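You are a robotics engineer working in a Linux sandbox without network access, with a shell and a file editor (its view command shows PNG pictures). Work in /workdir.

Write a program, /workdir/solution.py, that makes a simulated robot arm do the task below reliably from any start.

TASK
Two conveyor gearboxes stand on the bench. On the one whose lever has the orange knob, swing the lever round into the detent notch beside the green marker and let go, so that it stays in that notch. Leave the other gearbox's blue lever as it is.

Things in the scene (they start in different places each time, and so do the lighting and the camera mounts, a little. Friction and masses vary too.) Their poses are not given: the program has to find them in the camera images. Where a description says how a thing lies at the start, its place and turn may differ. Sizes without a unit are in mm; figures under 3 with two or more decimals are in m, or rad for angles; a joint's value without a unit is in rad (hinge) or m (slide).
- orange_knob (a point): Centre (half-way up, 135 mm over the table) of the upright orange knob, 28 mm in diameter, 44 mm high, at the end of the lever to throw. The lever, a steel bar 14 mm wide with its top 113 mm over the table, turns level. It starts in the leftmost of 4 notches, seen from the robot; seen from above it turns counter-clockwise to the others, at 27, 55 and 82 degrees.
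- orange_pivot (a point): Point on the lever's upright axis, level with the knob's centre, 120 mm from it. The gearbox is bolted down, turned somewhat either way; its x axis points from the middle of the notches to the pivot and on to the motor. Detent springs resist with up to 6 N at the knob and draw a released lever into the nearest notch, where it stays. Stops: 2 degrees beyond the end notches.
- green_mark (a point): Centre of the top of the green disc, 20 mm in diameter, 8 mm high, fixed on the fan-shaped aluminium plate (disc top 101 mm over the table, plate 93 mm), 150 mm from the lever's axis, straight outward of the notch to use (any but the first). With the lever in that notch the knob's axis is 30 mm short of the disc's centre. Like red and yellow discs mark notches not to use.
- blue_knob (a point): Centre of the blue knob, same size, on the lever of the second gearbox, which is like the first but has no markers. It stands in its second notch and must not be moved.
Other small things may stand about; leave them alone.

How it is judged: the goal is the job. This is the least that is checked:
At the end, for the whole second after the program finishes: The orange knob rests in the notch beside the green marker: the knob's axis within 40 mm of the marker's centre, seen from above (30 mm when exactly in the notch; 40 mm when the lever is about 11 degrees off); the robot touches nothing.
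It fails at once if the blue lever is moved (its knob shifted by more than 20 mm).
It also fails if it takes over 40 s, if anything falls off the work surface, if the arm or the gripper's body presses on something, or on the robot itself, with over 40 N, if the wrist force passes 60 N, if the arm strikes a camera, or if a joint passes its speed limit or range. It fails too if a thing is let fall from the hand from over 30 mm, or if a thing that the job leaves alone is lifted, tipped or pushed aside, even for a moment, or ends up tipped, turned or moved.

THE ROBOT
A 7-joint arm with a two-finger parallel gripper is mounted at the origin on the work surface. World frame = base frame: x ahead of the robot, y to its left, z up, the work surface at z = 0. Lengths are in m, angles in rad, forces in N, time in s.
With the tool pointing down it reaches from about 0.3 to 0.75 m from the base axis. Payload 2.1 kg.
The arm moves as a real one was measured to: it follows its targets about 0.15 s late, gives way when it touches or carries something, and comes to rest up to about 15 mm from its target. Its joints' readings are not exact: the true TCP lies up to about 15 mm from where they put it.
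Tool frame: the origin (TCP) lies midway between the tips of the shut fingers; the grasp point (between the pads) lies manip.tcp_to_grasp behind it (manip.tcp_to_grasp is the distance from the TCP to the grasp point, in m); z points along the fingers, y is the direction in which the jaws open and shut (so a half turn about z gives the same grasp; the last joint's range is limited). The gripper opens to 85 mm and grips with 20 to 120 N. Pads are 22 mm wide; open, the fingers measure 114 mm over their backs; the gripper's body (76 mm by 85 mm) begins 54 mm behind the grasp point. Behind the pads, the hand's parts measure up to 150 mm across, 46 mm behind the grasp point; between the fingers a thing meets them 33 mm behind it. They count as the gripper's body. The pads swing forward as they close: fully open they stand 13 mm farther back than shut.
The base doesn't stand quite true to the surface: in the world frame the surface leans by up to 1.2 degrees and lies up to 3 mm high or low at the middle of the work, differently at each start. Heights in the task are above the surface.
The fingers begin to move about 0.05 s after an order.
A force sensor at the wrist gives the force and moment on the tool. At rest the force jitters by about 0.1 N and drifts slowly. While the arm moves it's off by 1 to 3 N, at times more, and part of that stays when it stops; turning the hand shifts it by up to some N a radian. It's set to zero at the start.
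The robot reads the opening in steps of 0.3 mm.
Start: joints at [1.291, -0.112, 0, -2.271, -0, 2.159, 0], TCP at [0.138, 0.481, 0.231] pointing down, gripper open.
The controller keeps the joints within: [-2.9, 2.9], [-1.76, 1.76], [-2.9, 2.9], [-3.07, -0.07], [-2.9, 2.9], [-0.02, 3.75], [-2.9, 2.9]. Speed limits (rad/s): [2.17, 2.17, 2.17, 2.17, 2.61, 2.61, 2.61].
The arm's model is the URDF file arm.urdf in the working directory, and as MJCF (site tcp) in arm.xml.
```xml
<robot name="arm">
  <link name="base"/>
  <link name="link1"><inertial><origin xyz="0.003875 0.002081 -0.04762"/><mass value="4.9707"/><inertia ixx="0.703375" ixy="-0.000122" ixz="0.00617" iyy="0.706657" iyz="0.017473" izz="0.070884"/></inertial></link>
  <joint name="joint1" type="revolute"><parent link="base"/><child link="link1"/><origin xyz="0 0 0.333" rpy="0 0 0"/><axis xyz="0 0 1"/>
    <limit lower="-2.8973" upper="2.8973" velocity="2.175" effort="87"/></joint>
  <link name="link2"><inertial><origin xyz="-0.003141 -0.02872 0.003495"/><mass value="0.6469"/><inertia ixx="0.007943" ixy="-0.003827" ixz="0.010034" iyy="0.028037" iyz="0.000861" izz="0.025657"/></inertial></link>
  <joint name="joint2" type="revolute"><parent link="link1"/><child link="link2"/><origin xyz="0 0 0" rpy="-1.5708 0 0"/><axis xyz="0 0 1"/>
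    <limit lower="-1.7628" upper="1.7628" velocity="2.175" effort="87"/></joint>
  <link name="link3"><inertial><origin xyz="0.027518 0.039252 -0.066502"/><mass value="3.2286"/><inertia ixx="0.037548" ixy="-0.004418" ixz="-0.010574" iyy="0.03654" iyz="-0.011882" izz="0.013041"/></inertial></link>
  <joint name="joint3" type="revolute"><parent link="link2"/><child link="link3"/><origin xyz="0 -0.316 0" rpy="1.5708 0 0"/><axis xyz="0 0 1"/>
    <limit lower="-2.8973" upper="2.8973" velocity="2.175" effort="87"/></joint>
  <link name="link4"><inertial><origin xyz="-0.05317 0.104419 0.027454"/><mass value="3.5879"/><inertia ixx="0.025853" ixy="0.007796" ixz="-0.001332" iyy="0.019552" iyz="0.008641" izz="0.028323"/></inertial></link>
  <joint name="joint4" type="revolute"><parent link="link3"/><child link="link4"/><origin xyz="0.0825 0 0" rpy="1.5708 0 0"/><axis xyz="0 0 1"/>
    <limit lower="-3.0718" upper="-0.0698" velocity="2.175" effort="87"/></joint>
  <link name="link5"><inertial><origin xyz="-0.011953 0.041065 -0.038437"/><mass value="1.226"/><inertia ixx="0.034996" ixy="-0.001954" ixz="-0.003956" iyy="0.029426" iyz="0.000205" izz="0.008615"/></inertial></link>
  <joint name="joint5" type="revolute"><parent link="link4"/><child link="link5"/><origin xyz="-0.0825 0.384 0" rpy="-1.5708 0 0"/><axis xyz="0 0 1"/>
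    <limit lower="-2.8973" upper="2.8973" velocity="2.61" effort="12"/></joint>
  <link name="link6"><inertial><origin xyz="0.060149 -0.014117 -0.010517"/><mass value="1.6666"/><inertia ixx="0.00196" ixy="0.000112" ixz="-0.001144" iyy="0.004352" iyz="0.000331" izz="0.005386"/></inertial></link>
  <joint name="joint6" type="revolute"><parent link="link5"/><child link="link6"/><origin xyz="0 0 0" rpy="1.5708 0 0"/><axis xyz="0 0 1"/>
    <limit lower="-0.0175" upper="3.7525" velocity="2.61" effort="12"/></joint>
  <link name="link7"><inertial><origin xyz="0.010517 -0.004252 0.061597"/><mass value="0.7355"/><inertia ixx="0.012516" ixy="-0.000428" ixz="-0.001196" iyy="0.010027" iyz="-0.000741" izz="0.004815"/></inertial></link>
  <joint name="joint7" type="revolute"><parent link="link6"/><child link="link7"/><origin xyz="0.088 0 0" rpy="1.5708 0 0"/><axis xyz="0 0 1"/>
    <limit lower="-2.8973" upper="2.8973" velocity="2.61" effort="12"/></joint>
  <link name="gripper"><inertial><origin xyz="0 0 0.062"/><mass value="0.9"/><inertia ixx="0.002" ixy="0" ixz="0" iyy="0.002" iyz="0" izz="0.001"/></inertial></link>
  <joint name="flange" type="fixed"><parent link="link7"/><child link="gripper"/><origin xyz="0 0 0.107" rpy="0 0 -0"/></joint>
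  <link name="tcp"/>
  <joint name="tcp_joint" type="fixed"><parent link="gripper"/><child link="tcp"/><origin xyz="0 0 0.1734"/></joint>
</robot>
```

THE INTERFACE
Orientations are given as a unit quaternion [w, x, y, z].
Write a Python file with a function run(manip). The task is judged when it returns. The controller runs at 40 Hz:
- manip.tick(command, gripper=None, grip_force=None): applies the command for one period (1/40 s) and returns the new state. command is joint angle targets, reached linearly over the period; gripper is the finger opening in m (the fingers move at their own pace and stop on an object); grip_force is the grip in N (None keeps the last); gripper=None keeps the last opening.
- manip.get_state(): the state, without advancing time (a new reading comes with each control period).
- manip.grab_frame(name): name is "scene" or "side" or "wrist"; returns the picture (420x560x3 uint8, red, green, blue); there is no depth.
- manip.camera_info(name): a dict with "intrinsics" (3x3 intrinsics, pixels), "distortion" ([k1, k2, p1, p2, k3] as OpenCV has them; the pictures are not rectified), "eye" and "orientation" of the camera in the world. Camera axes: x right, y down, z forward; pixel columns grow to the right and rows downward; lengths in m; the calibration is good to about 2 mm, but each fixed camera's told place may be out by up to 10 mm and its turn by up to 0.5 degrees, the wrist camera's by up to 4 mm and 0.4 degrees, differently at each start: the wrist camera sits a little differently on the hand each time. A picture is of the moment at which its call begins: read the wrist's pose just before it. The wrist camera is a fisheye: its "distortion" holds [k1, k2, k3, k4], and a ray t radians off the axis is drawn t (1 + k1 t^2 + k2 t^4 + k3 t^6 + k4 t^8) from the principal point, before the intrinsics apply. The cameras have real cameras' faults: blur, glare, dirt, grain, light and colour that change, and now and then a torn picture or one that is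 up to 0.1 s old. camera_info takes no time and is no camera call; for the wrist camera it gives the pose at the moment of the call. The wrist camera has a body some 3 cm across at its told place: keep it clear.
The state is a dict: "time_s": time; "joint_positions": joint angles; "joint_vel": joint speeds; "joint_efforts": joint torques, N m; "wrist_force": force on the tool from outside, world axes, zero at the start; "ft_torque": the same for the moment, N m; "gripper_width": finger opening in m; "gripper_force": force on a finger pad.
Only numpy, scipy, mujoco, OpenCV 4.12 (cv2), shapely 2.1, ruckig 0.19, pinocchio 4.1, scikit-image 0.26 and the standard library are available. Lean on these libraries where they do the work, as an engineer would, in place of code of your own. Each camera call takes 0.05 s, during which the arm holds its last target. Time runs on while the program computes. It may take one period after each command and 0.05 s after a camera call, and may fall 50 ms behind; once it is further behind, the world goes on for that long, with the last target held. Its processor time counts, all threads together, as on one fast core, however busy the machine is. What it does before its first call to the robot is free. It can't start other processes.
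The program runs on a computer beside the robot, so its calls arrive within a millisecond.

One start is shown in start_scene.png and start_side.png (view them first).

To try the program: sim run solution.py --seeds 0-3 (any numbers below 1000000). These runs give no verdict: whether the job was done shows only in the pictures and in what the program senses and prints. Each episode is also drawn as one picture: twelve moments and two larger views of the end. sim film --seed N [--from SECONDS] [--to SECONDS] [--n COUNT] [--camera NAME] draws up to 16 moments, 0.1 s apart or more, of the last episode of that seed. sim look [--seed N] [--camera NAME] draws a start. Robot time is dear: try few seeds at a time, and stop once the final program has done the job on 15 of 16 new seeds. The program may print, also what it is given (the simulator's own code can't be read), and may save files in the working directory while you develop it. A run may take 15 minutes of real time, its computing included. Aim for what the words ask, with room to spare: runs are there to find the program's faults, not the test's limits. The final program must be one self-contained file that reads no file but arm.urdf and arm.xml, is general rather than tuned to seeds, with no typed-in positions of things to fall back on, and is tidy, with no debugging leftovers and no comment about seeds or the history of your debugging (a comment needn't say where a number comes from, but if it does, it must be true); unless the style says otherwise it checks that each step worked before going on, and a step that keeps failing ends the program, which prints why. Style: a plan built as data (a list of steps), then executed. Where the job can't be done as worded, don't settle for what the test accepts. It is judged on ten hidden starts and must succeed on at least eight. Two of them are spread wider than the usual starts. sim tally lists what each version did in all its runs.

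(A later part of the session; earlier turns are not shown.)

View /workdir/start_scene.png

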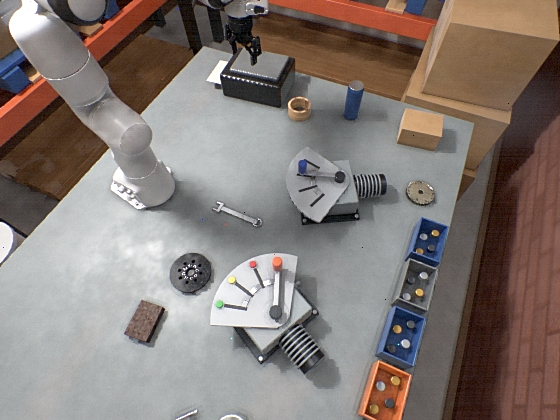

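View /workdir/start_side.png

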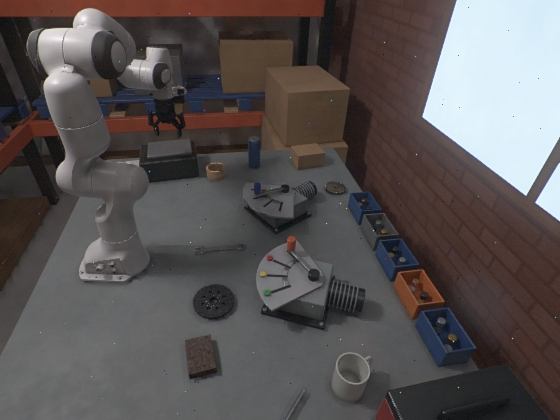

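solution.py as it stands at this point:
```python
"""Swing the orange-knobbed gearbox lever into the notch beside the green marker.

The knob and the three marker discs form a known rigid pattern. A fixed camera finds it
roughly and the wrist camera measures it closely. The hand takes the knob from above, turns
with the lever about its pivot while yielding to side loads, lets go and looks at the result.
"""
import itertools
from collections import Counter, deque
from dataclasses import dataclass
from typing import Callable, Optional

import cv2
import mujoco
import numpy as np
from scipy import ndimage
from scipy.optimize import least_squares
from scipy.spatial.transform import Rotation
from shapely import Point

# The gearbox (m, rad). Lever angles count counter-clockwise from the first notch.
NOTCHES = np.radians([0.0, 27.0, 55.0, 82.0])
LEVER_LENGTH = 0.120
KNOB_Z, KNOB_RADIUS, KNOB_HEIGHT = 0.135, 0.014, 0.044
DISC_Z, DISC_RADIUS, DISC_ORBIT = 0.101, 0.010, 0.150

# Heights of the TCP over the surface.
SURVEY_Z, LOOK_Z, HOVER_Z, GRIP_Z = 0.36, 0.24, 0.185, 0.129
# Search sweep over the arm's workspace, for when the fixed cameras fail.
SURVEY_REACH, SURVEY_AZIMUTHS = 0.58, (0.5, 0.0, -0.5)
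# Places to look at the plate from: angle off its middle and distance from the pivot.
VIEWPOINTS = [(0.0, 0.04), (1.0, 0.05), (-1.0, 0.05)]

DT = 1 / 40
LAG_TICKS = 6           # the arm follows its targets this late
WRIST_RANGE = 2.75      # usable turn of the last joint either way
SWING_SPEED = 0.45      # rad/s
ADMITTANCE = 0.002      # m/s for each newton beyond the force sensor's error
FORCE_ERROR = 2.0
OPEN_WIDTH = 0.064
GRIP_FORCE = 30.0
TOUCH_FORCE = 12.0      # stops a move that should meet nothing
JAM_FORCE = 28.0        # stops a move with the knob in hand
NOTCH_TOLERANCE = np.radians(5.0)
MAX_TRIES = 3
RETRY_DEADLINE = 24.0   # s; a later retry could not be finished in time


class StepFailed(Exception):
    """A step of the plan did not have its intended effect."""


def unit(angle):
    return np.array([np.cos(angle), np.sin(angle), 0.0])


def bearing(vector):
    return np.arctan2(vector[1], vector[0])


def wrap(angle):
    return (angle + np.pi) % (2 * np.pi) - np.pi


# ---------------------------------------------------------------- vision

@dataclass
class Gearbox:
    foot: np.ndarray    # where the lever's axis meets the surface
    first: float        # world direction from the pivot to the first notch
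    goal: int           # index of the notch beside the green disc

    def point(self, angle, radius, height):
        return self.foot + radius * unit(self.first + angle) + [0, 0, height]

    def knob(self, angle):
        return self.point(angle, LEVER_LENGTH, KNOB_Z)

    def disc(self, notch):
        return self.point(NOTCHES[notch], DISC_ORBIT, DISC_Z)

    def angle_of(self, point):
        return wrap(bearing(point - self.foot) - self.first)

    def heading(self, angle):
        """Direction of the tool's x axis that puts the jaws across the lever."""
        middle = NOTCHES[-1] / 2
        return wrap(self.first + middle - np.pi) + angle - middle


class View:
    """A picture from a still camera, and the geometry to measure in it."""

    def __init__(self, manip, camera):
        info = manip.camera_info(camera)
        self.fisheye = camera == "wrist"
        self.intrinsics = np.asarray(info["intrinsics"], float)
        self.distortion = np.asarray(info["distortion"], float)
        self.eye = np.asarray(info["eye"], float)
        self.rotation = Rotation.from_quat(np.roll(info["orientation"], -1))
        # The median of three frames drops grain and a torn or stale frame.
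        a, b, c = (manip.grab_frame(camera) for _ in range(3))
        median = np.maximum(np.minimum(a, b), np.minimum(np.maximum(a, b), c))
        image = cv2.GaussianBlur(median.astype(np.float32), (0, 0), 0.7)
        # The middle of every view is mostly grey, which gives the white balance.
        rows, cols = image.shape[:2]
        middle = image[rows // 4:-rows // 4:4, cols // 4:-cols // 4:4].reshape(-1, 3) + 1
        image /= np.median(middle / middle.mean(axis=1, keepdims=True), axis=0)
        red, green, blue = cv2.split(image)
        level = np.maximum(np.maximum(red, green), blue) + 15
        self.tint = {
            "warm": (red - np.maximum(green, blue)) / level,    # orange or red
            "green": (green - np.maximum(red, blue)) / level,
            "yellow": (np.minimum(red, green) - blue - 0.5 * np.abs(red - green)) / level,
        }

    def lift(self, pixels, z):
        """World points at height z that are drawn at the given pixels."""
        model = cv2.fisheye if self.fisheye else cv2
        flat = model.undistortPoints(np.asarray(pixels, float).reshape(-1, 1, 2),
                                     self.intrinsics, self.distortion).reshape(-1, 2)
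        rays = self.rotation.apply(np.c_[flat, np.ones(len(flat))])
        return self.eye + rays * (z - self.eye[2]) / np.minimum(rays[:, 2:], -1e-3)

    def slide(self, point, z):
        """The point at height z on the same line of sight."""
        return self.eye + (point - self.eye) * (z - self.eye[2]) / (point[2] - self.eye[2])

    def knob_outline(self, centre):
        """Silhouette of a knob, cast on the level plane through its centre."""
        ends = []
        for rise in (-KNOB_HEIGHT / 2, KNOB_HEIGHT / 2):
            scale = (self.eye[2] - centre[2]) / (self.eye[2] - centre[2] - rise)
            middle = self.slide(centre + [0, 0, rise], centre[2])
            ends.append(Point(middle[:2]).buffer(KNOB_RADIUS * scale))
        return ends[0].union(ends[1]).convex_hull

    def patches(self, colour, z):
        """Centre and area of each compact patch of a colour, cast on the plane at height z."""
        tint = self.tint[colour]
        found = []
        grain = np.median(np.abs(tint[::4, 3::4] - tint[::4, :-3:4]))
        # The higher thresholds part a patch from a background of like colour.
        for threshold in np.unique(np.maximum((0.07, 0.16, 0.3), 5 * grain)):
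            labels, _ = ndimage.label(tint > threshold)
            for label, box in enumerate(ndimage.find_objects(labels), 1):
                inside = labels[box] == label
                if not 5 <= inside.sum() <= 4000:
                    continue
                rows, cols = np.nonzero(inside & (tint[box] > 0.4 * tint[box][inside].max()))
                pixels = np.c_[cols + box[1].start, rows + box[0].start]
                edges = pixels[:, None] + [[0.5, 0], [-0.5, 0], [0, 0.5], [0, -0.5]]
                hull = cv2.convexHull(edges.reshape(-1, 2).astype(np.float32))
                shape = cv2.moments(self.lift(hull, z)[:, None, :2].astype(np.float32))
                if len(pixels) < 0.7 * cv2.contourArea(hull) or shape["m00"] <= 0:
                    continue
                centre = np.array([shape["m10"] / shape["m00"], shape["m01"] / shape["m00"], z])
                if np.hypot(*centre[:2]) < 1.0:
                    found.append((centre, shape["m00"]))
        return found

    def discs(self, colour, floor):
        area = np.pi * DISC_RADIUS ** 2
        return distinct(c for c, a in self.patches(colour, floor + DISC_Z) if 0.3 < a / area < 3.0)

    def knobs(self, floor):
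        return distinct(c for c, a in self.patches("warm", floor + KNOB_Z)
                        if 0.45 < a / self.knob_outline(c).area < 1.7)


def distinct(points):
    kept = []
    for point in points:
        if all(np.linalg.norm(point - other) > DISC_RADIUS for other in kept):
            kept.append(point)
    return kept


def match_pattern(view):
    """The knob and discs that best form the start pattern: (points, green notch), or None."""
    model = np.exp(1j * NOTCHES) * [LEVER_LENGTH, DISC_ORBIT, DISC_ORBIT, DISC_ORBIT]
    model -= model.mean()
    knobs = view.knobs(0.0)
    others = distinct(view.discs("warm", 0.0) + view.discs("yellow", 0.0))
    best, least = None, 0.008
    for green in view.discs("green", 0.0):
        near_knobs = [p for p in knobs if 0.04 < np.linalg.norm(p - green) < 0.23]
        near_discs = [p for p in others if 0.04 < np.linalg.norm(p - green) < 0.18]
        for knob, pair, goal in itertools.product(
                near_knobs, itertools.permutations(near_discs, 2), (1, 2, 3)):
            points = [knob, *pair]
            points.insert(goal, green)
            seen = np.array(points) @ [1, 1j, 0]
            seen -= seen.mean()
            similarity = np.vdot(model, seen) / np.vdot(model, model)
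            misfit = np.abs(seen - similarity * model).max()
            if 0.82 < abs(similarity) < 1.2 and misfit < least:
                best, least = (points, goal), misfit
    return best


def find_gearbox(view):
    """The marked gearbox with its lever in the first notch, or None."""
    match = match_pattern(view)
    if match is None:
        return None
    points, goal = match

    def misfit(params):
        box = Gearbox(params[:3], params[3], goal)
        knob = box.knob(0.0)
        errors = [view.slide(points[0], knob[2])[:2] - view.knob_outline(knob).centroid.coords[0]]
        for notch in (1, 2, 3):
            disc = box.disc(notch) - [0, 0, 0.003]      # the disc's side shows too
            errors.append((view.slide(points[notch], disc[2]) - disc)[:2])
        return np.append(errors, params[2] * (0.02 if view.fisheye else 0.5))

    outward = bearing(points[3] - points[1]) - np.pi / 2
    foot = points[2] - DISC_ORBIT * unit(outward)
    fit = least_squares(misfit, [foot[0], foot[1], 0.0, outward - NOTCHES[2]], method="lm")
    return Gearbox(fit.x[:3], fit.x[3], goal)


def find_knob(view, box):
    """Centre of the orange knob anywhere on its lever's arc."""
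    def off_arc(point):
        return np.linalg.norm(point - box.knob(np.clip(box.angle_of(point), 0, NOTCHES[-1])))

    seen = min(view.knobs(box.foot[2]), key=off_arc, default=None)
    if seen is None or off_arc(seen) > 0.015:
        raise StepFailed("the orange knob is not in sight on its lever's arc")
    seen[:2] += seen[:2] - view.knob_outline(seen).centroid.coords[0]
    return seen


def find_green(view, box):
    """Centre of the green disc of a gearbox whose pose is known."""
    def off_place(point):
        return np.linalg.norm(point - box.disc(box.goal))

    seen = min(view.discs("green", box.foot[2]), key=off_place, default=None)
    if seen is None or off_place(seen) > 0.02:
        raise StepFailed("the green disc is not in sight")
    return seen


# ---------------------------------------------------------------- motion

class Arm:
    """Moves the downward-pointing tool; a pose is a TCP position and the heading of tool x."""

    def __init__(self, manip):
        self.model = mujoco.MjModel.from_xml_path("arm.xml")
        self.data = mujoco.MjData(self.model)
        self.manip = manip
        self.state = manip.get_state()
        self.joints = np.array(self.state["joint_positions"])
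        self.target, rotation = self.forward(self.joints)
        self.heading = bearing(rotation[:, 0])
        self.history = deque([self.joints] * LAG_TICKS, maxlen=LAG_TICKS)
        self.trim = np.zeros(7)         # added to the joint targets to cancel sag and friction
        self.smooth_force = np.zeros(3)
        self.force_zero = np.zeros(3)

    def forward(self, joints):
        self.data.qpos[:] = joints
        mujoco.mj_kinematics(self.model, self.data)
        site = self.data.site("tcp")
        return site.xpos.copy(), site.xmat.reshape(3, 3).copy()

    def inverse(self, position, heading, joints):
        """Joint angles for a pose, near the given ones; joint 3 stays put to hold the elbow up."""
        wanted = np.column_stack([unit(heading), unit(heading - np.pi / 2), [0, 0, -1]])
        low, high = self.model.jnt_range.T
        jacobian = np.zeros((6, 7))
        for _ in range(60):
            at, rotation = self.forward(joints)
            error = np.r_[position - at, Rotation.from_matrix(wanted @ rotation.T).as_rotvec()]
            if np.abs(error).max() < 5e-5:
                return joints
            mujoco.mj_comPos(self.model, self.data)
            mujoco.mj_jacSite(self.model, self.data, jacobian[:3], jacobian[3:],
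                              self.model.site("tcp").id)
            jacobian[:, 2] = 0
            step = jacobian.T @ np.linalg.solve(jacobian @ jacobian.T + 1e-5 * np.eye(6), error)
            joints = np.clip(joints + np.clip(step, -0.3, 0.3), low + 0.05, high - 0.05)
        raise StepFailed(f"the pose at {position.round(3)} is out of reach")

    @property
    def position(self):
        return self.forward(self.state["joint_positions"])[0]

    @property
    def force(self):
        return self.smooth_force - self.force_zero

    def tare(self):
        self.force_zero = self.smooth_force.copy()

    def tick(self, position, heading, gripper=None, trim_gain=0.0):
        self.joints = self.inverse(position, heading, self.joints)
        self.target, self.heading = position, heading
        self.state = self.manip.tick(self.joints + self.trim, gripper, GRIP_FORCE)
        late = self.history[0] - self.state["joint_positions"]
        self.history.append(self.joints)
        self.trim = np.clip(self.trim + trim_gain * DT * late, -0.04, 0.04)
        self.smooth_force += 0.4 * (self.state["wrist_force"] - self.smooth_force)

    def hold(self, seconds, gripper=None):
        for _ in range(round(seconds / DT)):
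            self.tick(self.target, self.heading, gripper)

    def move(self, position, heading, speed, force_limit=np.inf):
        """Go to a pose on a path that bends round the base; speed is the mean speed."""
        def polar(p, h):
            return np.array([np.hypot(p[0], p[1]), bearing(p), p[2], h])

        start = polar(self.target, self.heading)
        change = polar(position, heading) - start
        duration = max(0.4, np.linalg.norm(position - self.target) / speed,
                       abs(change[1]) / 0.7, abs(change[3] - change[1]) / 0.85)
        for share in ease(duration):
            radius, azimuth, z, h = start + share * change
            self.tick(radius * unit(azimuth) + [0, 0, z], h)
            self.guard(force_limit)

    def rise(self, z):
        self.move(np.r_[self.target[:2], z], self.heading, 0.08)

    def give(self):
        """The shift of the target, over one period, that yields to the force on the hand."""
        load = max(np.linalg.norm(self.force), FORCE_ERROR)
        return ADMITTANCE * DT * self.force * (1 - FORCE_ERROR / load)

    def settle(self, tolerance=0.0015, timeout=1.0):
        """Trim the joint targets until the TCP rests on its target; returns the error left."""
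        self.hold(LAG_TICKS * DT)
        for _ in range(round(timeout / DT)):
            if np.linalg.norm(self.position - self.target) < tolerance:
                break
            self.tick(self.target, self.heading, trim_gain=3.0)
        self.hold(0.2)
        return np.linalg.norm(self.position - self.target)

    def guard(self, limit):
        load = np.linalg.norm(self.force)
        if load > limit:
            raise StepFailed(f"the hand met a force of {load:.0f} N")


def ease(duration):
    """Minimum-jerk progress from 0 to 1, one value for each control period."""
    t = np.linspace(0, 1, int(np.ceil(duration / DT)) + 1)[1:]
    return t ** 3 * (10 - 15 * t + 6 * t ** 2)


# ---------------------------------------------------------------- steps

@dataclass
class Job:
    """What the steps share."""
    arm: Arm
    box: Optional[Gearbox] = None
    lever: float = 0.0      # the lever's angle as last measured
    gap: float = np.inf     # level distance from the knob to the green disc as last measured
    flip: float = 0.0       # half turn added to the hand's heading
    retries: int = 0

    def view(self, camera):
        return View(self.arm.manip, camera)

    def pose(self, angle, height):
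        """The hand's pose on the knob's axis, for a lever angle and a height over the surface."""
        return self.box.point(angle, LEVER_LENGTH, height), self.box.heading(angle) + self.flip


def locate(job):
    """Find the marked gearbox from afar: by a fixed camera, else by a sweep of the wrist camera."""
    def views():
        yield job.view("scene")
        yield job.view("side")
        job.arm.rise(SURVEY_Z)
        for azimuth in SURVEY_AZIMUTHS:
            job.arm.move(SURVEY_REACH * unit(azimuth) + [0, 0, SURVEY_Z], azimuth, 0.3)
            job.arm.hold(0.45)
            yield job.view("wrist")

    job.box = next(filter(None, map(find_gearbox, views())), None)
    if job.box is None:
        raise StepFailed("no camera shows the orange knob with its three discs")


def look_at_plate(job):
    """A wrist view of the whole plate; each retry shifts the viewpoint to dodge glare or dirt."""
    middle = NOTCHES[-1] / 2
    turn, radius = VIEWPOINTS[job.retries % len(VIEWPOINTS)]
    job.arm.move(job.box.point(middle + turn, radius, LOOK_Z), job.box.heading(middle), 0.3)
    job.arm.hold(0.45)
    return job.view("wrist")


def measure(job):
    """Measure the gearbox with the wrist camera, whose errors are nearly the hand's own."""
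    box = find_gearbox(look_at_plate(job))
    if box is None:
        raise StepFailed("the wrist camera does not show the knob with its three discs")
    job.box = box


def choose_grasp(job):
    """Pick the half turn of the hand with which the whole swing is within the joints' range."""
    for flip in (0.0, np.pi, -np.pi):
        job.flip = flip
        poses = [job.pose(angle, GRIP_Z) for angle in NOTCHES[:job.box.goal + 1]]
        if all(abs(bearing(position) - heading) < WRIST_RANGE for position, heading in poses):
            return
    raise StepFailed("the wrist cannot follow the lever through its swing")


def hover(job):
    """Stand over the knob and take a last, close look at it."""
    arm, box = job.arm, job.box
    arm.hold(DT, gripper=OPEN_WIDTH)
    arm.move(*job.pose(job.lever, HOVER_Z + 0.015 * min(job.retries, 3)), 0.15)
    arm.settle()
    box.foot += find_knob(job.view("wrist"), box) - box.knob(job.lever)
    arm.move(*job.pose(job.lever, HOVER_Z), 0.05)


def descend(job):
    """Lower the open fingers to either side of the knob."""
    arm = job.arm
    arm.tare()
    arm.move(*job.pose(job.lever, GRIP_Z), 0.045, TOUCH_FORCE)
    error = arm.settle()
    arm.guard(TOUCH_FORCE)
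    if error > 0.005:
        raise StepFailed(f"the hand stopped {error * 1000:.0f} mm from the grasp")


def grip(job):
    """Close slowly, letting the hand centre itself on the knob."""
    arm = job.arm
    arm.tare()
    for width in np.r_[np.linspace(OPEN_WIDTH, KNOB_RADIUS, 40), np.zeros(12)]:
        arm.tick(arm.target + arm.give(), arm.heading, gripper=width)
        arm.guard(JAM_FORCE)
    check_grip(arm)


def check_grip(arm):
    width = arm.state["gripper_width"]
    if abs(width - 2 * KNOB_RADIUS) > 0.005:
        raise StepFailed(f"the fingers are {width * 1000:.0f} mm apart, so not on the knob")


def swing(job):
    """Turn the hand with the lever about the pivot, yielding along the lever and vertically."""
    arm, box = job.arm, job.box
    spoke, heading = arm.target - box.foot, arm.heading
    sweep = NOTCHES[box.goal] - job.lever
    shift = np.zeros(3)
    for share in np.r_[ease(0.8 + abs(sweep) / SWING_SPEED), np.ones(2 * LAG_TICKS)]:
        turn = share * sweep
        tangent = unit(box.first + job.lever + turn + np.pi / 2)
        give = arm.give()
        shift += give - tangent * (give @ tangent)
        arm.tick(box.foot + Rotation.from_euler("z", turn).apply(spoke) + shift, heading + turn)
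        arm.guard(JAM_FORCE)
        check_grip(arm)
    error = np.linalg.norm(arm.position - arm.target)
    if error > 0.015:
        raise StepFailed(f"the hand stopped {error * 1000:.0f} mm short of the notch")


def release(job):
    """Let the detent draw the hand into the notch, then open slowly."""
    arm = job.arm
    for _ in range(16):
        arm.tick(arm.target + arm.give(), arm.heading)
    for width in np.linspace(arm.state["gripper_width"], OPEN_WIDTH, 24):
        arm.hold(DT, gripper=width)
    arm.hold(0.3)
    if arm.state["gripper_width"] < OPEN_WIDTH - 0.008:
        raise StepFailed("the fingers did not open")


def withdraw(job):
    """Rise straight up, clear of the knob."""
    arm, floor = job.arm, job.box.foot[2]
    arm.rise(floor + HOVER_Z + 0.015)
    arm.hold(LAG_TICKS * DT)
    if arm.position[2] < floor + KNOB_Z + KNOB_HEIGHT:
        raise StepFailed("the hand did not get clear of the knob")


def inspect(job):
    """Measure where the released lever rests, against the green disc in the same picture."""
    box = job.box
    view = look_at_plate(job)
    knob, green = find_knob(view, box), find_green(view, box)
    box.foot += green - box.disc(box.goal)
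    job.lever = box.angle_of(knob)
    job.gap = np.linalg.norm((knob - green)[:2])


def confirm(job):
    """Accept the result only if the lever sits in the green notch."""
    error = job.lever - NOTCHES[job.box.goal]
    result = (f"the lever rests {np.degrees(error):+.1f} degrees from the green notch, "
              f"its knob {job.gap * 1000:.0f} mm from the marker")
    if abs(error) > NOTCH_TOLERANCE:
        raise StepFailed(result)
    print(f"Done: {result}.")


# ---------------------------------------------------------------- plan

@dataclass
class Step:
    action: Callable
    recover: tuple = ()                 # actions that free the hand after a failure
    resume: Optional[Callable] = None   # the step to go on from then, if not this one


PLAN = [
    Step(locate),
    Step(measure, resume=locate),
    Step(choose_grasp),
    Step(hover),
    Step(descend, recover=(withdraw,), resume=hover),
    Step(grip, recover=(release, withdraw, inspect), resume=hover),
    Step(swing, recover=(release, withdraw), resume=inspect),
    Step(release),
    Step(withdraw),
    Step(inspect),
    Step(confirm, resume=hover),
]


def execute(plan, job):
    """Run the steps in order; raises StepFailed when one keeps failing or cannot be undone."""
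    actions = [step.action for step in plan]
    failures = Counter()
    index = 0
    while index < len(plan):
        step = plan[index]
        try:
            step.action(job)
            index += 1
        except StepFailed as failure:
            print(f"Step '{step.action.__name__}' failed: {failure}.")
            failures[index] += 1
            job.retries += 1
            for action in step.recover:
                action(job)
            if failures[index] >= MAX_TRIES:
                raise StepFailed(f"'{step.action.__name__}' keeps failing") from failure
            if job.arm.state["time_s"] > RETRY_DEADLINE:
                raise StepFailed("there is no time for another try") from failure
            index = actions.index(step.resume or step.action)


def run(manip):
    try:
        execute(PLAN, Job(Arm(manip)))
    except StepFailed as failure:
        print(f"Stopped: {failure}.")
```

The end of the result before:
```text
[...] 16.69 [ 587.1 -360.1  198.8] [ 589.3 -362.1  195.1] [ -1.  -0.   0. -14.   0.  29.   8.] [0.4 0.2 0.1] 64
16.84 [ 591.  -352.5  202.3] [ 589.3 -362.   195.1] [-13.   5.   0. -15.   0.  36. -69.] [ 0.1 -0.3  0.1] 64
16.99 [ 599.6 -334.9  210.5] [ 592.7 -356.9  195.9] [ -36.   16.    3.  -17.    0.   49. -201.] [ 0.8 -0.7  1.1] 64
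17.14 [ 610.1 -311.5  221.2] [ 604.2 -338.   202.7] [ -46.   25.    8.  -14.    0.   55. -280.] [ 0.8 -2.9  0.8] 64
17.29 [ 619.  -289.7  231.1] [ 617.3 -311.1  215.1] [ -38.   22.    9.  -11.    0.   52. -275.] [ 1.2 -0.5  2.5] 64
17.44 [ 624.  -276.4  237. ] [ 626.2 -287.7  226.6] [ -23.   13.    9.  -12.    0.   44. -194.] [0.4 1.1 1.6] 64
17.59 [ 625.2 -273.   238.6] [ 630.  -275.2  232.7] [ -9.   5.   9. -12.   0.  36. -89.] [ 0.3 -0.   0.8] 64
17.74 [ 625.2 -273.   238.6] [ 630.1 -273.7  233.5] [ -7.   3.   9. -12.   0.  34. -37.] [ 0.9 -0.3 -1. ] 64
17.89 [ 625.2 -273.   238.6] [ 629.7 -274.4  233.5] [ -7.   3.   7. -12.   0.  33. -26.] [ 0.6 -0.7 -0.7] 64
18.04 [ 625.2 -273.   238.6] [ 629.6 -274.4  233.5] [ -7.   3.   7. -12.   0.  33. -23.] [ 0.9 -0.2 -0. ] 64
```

```bash
cd /workdir; python3 - <<'E'
s=open('solution.py').read()
def rep(a,b):
    global s
    assert a in s,a
    s=s.replace(a,b)
def cut(a,b,new):
    global s
    i=s.index(a);j=s.index(b,i);s=s[:i]+new+s[j:]
rep("Counter, deque","Counter")
cut("        self.history = deque","        self.smooth_force = np","        self.trim = np.zeros(3)         # added to the target to cancel sag and friction\n")
cut("    def tick(","    def hold(",'''    @property
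    def error(self):
        return np.linalg.norm(self.position - self.target)

    def tick(self, position, heading, gripper=None, trim_axes=(0, 0, 0)):
        """One control period; the position error is trimmed away along the chosen axes."""
        self.trim += TRIM_GAIN * DT * (position - self.position) * trim_axes
        self.trim = np.clip(self.trim, -0.02, 0.02)
        self.joints = self.inverse(position + self.trim, heading, self.joints)
        self.target, self.heading = position, heading
        self.state = self.manip.tick(self.joints, gripper, GRIP_FORCE)
        self.smooth_force += 0.4 * (self.state["wrist_force"] - self.smooth_force)

''')
rep('''    def tare(self):
        self.force_zero = self.smooth_force.copy()

''','')
rep('''    def guard(self''','''    def tare(self):
        self.force_zero = self.smooth_force.copy()

    def guard(self''')
rep("force_limit=np.inf)","force_limit=np.inf, trim_axes=(0, 0, 0))")
rep("[0, 0, z], h)","[0, 0, z], h, trim_axes=trim_axes)")
cut("    def rise(","    def give(",'''    def move_plumb(self, z, speed, force_limit=np.inf):
        """Go straight up or down, trimming the sideways error while the joints are in motion."""
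        self.move(np.r_[self.target[:2], z], self.heading, speed, force_limit, (1, 1, 0))

''')
cut("    def settle(","    def tare(",'''    def settle(self, tolerance=0.004, timeout=1.2):
        """Come to rest, trimming the position error if it is large."""
        self.hold(0.25)
        for _ in range(round(timeout / DT)):
            if self.error < tolerance:
                break
            self.tick(self.target, self.heading, trim_axes=(1, 1, 1))
        self.hold(0.2)

''')
rep("WRIST_RANGE =","TRIM_GAIN = 1.5         # 1/s\nWRIST_RANGE =")
rep("job.arm.rise(SURVEY_Z)","job.arm.move_plumb(SURVEY_Z, 0.15)")
rep("arm.rise(floor + HOVER_Z + 0.015)","arm.move_plumb(floor + HOVER_Z + 0.02, 0.07)")
rep('''    arm.move(*job.pose(job.lever, GRIP_Z), 0.045, TOUCH_FORCE)
    error = arm.settle()
    arm.guard(TOUCH_FORCE)
    if error > 0.005:
        raise StepFailed(f"the hand stopped {error *''','''    arm.move_plumb(job.box.foot[2] + GRIP_Z, 0.04, TOUCH_FORCE)
    arm.settle()
    arm.guard(TOUCH_FORCE)
    if arm.error > 0.006:
        raise StepFailed(f"the hand stopped {arm.error *''')
rep('''    error = np.linalg.norm(arm.position - arm.target)
    if error > 0.015:
        raise StepFailed(f"the hand stopped {error''','''    if arm.error > 0.015:
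        raise StepFailed(f"the hand stopped {arm.error''')
rep('''        yield job.view("scene")
        yield job.view("side")
''','''        for camera in ("side", "scene") if job.retries % 2 else ("scene", "side"):
            yield job.view(camera)
''')
cut("def look_at_plate","def measure",'''def look_down_at(job, spot):
    """A wrist view from over a spot on the plate; a retry shifts it to dodge glare or dirt."""
    heading = job.box.heading(NOTCHES[-1] / 2)
    aside = VIEW_SHIFTS[job.retries % len(VIEW_SHIFTS)]
    position = spot + CAMERA_SETBACK * unit(heading) + aside * unit(heading + np.pi / 2)
    job.arm.move(np.r_[position[:2], job.box.foot[2] + LOOK_Z], heading, 0.25)
    job.arm.hold(0.45)
    return job.view("wrist")


''')
rep("find_gearbox(look_at_plate(job))","find_gearbox(look_down_at(job, job.box.knob(NOTCHES[-1] / 2)))")
rep("look_at_plate(job)","look_down_at(job, box.disc(box.goal))")
cut("# Places to look","\nDT =",'''CAMERA_SETBACK = 0.07               # the wrist camera sits this far from the TCP, against tool x
VIEW_SHIFTS = (0.0, 0.04, -0.04)    # sideways shifts of the viewpoint in successive tries
''')
open('solution.py','w').write(s)
E
cat solution.py dev_tail.py > dev.py
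# fault A: fixed cameras blind + flipped grasp
(cat solution.py; cat <<'E'
_fg=find_gearbox
find_gearbox=lambda v: _fg(v) if v.fisheye else None
def choose_flip(job):
    p,h=job.pose(NOTCHES[job.box.goal]/2,GRIP_Z); job.flip=np.pi*np.sign(bearing(p)-h)
PLAN[2].action=choose_flip
E
cat dev_tail.py) > fa.py
# fault B: first swing ends one notch early
(cat solution.py; cat <<'E'
def bad_swing(job):
    d=int(job.retries==0); job.box.goal-=d
    try: swing(job)
    finally: job.box.goal+=d
PLAN[6].action=bad_swing
E
cat dev_tail.py) > fb.py
sim run fa.py --seeds 2; sim run fb.py --seeds 6; sim run dev.py --seeds 0-1
```

```text
seed 2: ran (26.07 s)
  peaks (forces smoothed over 0.04 s; joint_speed as a share of its limit): {'wrist_N': 5.68, 'joint_speed': 0.61}
  printed:
    locate   t=3.2 ([549.2, 126.1, 3.6], -264.2, 2) lev 0.0 err [ 0.5 -3.1 -3.6] F [-0.2 -0.4 -0.1] w 85.3
    measure  t=5.0 ([548.0, 123.9, 3.7], -263.5, 2) lev 0.0 err [-1.1 -5.  -2.9] F [-0.2 -0.1 -0. ] w 85.3
    choose_flip t=5.0 ([548.0, 123.9, 3.7], -263.5, 2) lev 0.0 err [-1.1 -5.  -2.9] F [-0.2 -0.1 -0. ] w 85.3
    hover    t=9.0 ([548.0, 123.9, 3.7], -263.5, 2) lev 0.0 err [-1.1 -1.9 -1. ] F [ 0.1 -0.2 -0.1] w 64.0
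    Step 'hover' failed: the orange knob is not in sight on its lever's arc.
    hover    t=11.3 ([543.4, 134.1, 3.7], -263.5, 2) lev 0.0 err [-2.5 -5.7  7.5] F [-0.5 -0.3 -0.2] w 64.0
    descend  t=13.2 ([543.4, 134.1, 3.7], -263.5, 2) lev 0.0 err [0.4 0.7 3.8] F [0.5 0.3 0.3] w 64.0
    grip     t=14.5 ([543.4, 134.1, 3.7], -263.5, 2) lev 0.0 err [1.  0.8 3.9] F [-1.8 -0.4  1. ] w 27.7
    swing    t=17.8 ([543.4, 134.1, 3.7], -263.5, 2) lev 0.0 err [-0.6 -1.5 -0.2] F [-3.1 -3.  -0.4] w 27.7
    release  t=19.1 ([543.4, 134.1, 3.7], -263.5, 2) lev 0.0 err [ 1.1 -0.3  0. ] F [-0.1  0.5 -0.2] w 64.0
    withdraw t=20.2 ([543.4, 134.1, 3.7], -263.5, 2) lev 0.0 err [ 0.8 -0.4  0.4] F [ 0.   0.4 -0.3] w 64.0
    inspect  t=24.8 ([547.8, 126.2, 3.7], -263.5, 2) lev 55.9 err [-1.5  0.7  1.7] F [-0.4 -0.2  0. ] w 64.0
    Done: the lever rests +0.9 degrees from the green notch, its knob 30 mm from the marker.
    confirm  t=24.8 ([547.8, 126.2, 3.7], -263.5, 2) lev 55.9 err [-1.5  0.7  1.7] F [-0.4 -0.2  0. ] w 64.0
    data/r_1799216781455337682.pkl
seed 2 drawn, picture: /workdir/pics/film_14_2.png
1 run
seed 6: ran (27.12 s)
  peaks (forces smoothed over 0.04 s; joint_speed as a share of its limit): {'wrist_N': 6.1, 'joint_speed': 0.58}
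  printed:
    locate   t=0.1 ([669.3, 116.3, 1.6], -247.1, 2) lev 0.0 err [0. 0. 0.] F [0. 0. 0.] w 85.3
    measure  t=3.1 ([681.1, 105.4, 11.9], -248.4, 2) lev 0.0 err [ 1.1 -0.4 -3. ] F [ 0.2 -1.1 -0. ] w 85.3
    choose_grasp t=3.1 ([681.1, 105.4, 11.9], -248.4, 2) lev 0.0 err [ 1.1 -0.4 -3. ] F [ 0.2 -1.1 -0. ] w 85.3
    hover    t=5.6 ([681.3, 108.4, 11.9], -248.4, 2) lev 0.0 err [-1.6 -3.  -0.7] F [-0.4 -1.6  0.2] w 64.0
    descend  t=7.5 ([681.3, 108.4, 11.9], -248.4, 2) lev 0.0 err [ 1.9  0.6 -0.1] F [0.  0.3 0. ] w 64.0
    grip     t=8.8 ([681.3, 108.4, 11.9], -248.4, 2) lev 0.0 err [ 2.4  0.8 -0. ] F [-0.8 -0.5  0.1] w 27.2
    bad_swing t=10.9 ([681.3, 108.4, 11.9], -248.4, 2) lev 0.0 err [ 4.   5.6 -1.4] F [-0.7  0.3  1.6] w 27.2
    release  t=12.2 ([681.3, 108.4, 11.9], -248.4, 2) lev 0.0 err [ 3.5  4.6 -2.5] F [ 0.5  0.1 -0.1] w 64.0
    withdraw t=13.4 ([681.3, 108.4, 11.9], -248.4, 2) lev 0.0 err [-0.6  0.4 -2.6] F [ 0.4 -0.1 -0.4] w 64.0
    inspect  t=14.5 ([681.4, 105.5, 11.9], -248.4, 2) lev 24.8 err [-0.6 -0.2 -0.4] F [ 0.4  0.6 -0.2] w 64.0
    confirm  t=14.5 ([681.4, 105.5, 11.9], -248.4, 2) lev 24.8 err [-0.6 -0.2 -0.4] F [ 0.4  0.6 -0.2] w 64.0
    Step 'confirm' failed: the lever rests -30.2 degrees from the green notch, its knob 76 mm from the marker.
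    hover    t=16.9 ([681.1, 108.4, 11.9], -248.4, 2) lev 24.8 err [-2.9 -3.1  6.9] F [0.7 0.7 0.9] w 64.0
    descend  t=18.8 ([681.1, 108.4, 11.9], -248.4, 2) lev 24.8 err [1.1 0.3 1.3] F [-0.3 -0.6 -0.8] w 64.0
    grip     t=20.1 ([681.1, 108.4, 11.9], -248.4, 2) lev 24.8 err [2.1 1.2 0.3] F [-1.9 -2.   2.4] w 27.2
    bad_swing t=22.3 ([681.1, 108.4, 11.9], -248.4, 2) lev 24.8 err [ 2.3  5.6 -1.5] F [-0.5  0.9  0.6] w 27.2
    release  t=23.6 ([681.1, 108.4, 11.9], -248.4, 2) lev 24.8 err [ 3.2  5.1 -1.6] F [ 0.1  0.3 -0.1] w 64.0
    withdraw t=24.8 ([681.1, 108.4, 11.9], -248.4, 2) lev 24.8 err [-0.9  0.5 -1.4] F [-0.1  0.3 -0. ] w 64.0
    inspect  t=25.8 ([681.6, 106.6, 11.9], -248.4, 2) lev 52.5 err [-2.  -1.2 -3.6] F [ 0.3  0.1 -0.7] w 64.0
    Done: the lever rests -2.5 degrees from the green notch, its knob 29 mm from the marker.
    confirm  t=25.8 ([681.6, 106.6, 11.9], -248.4, 2) lev 52.5 err [-2.  -1.2 -3.6] F [ 0.3  0.1 -0.7] w 64.0
    data/r_1799216835062293398.pkl
seed 6 drawn, picture: /workdir/pics/film_15_6.png
1 run
seed 0: ran (16.37 s)
  peaks (forces smoothed over 0.04 s; joint_speed as a share of its limit): {'wrist_N': 4.21, 'joint_speed': 0.57}
  printed:
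    locate   t=0.1 ([552.2, 126.8, 2.3], -253.8, 2) lev 0.0 err [0. 0. 0.] F [0. 0. 0.] w 85.3
    measure  t=2.8 ([567.8, 113.2, 9.0], -254.7, 2) lev 0.0 err [ 1.   0.4 -3. ] F [ 0.7 -1.7 -0.2] w 85.3
    choose_grasp t=2.8 ([567.8, 113.2, 9.0], -254.7, 2) lev 0.0 err [ 1.   0.4 -3. ] F [ 0.7 -1.7 -0.2] w 85.3
    hover    t=5.2 ([565.6, 113.1, 9.0], -254.7, 2) lev 0.0 err [-0.1 -0.5 -0.8] F [-0.1 -2.4 -0.2] w 64.0
    descend  t=7.0 ([565.6, 113.1, 9.0], -254.7, 2) lev 0.0 err [ 0.8 -0.   0.5] F [0.1 0.3 0.2] w 64.0
    grip     t=8.3 ([565.6, 113.1, 9.0], -254.7, 2) lev 0.0 err [1.4 0.2 0.7] F [-0.7 -1.5  0.4] w 27.7
    swing    t=11.6 ([565.6, 113.1, 9.0], -254.7, 2) lev 0.0 err [ 2.5  4.7 -2.7] F [ 0.3  0.7 -0.5] w 27.4
    release  t=12.8 ([565.6, 113.1, 9.0], -254.7, 2) lev 0.0 err [ 2.6  4.5 -2.6] F [ 0.7  0.8 -0.2] w 64.0
    withdraw t=14.1 ([565.6, 113.1, 9.0], -254.7, 2) lev 0.0 err [-0.6  0.3 -2.5] F [0.6 0.8 0.1] w 64.0
    inspect  t=15.1 ([568.1, 112.8, 9.0], -254.7, 2) lev 53.9 err [-1.8 -4.6 -2.2] F [ 0.8  0.1 -0.5] w 64.0
    Done: the lever rests -1.1 degrees from the green notch, its knob 29 mm from the marker.
    confirm  t=15.1 ([568.1, 112.8, 9.0], -254.7, 2) lev 53.9 err [-1.8 -4.6 -2.2] F [ 0.8  0.1 -0.5] w 64.0
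    data/r_1799216870729428689.pkl
seed 1: ran (16.3 s)
  peaks (forces smoothed over 0.04 s; joint_speed as a share of its limit): {'wrist_N': 9.81, 'joint_speed': 0.54}
  printed:
    locate   t=0.1 ([501.4, -330.3, 1.1], -193.4, 1) lev 0.0 err [0. 0. 0.] F [0. 0. 0.] w 85.3
    measure  t=4.3 ([501.6, -345.7, 12.0], -193.7, 1) lev 0.0 err [ 0.6 -0.  -3.3] F [-0.7  0.1 -0.1] w 85.3
    choose_grasp t=4.3 ([501.6, -345.7, 12.0], -193.7, 1) lev 0.0 err [ 0.6 -0.  -3.3] F [-0.7  0.1 -0.1] w 85.3
    hover    t=6.2 ([497.0, -343.5, 12.0], -193.7, 1) lev 0.0 err [ 1.4 -1.3 -3.9] F [-1.1  0.2  0. ] w 64.0
    descend  t=8.0 ([497.0, -343.5, 12.0], -193.7, 1) lev 0.0 err [ 0.1 -0.5 -0.8] F [0.  0.1 0.2] w 64.0
    grip     t=9.3 ([497.0, -343.5, 12.0], -193.7, 1) lev 0.0 err [ 2.3  0.7 -2.7] F [0.4 2.8 1.5] w 27.2
    swing    t=11.5 ([497.0, -343.5, 12.0], -193.7, 1) lev 0.0 err [ 0.8  3.  -2.3] F [-1.5  1.1  1.3] w 27.2
    release  t=12.8 ([497.0, -343.5, 12.0], -193.7, 1) lev 0.0 err [ 2.5  0.8 -2.2] F [ 0.2 -0.2 -0.1] w 64.0
    withdraw t=14.0 ([497.0, -343.5, 12.0], -193.7, 1) lev 0.0 err [ 0.3  0.4 -4.3] F [ 0.2 -0.2 -0.2] w 64.0
    inspect  t=15.0 ([501.0, -346.9, 12.0], -193.7, 1) lev 25.8 err [ 0.   0.5 -2.1] F [ 0.5 -0.4 -0.1] w 64.0
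    Done: the lever rests -1.2 degrees from the green notch, its knob 30 mm from the marker.
    confirm  t=15.0 ([501.0, -346.9, 12.0], -193.7, 1) lev 25.8 err [ 0.   0.5 -2.1] F [ 0.5 -0.4 -0.1] w 64.0
    data/r_1799216869396187529.pkl
seed 0 drawn, picture: /workdir/pics/film_17_0.png
seed 1 drawn, picture: /workdir/pics/film_17_1.png
2 run
```

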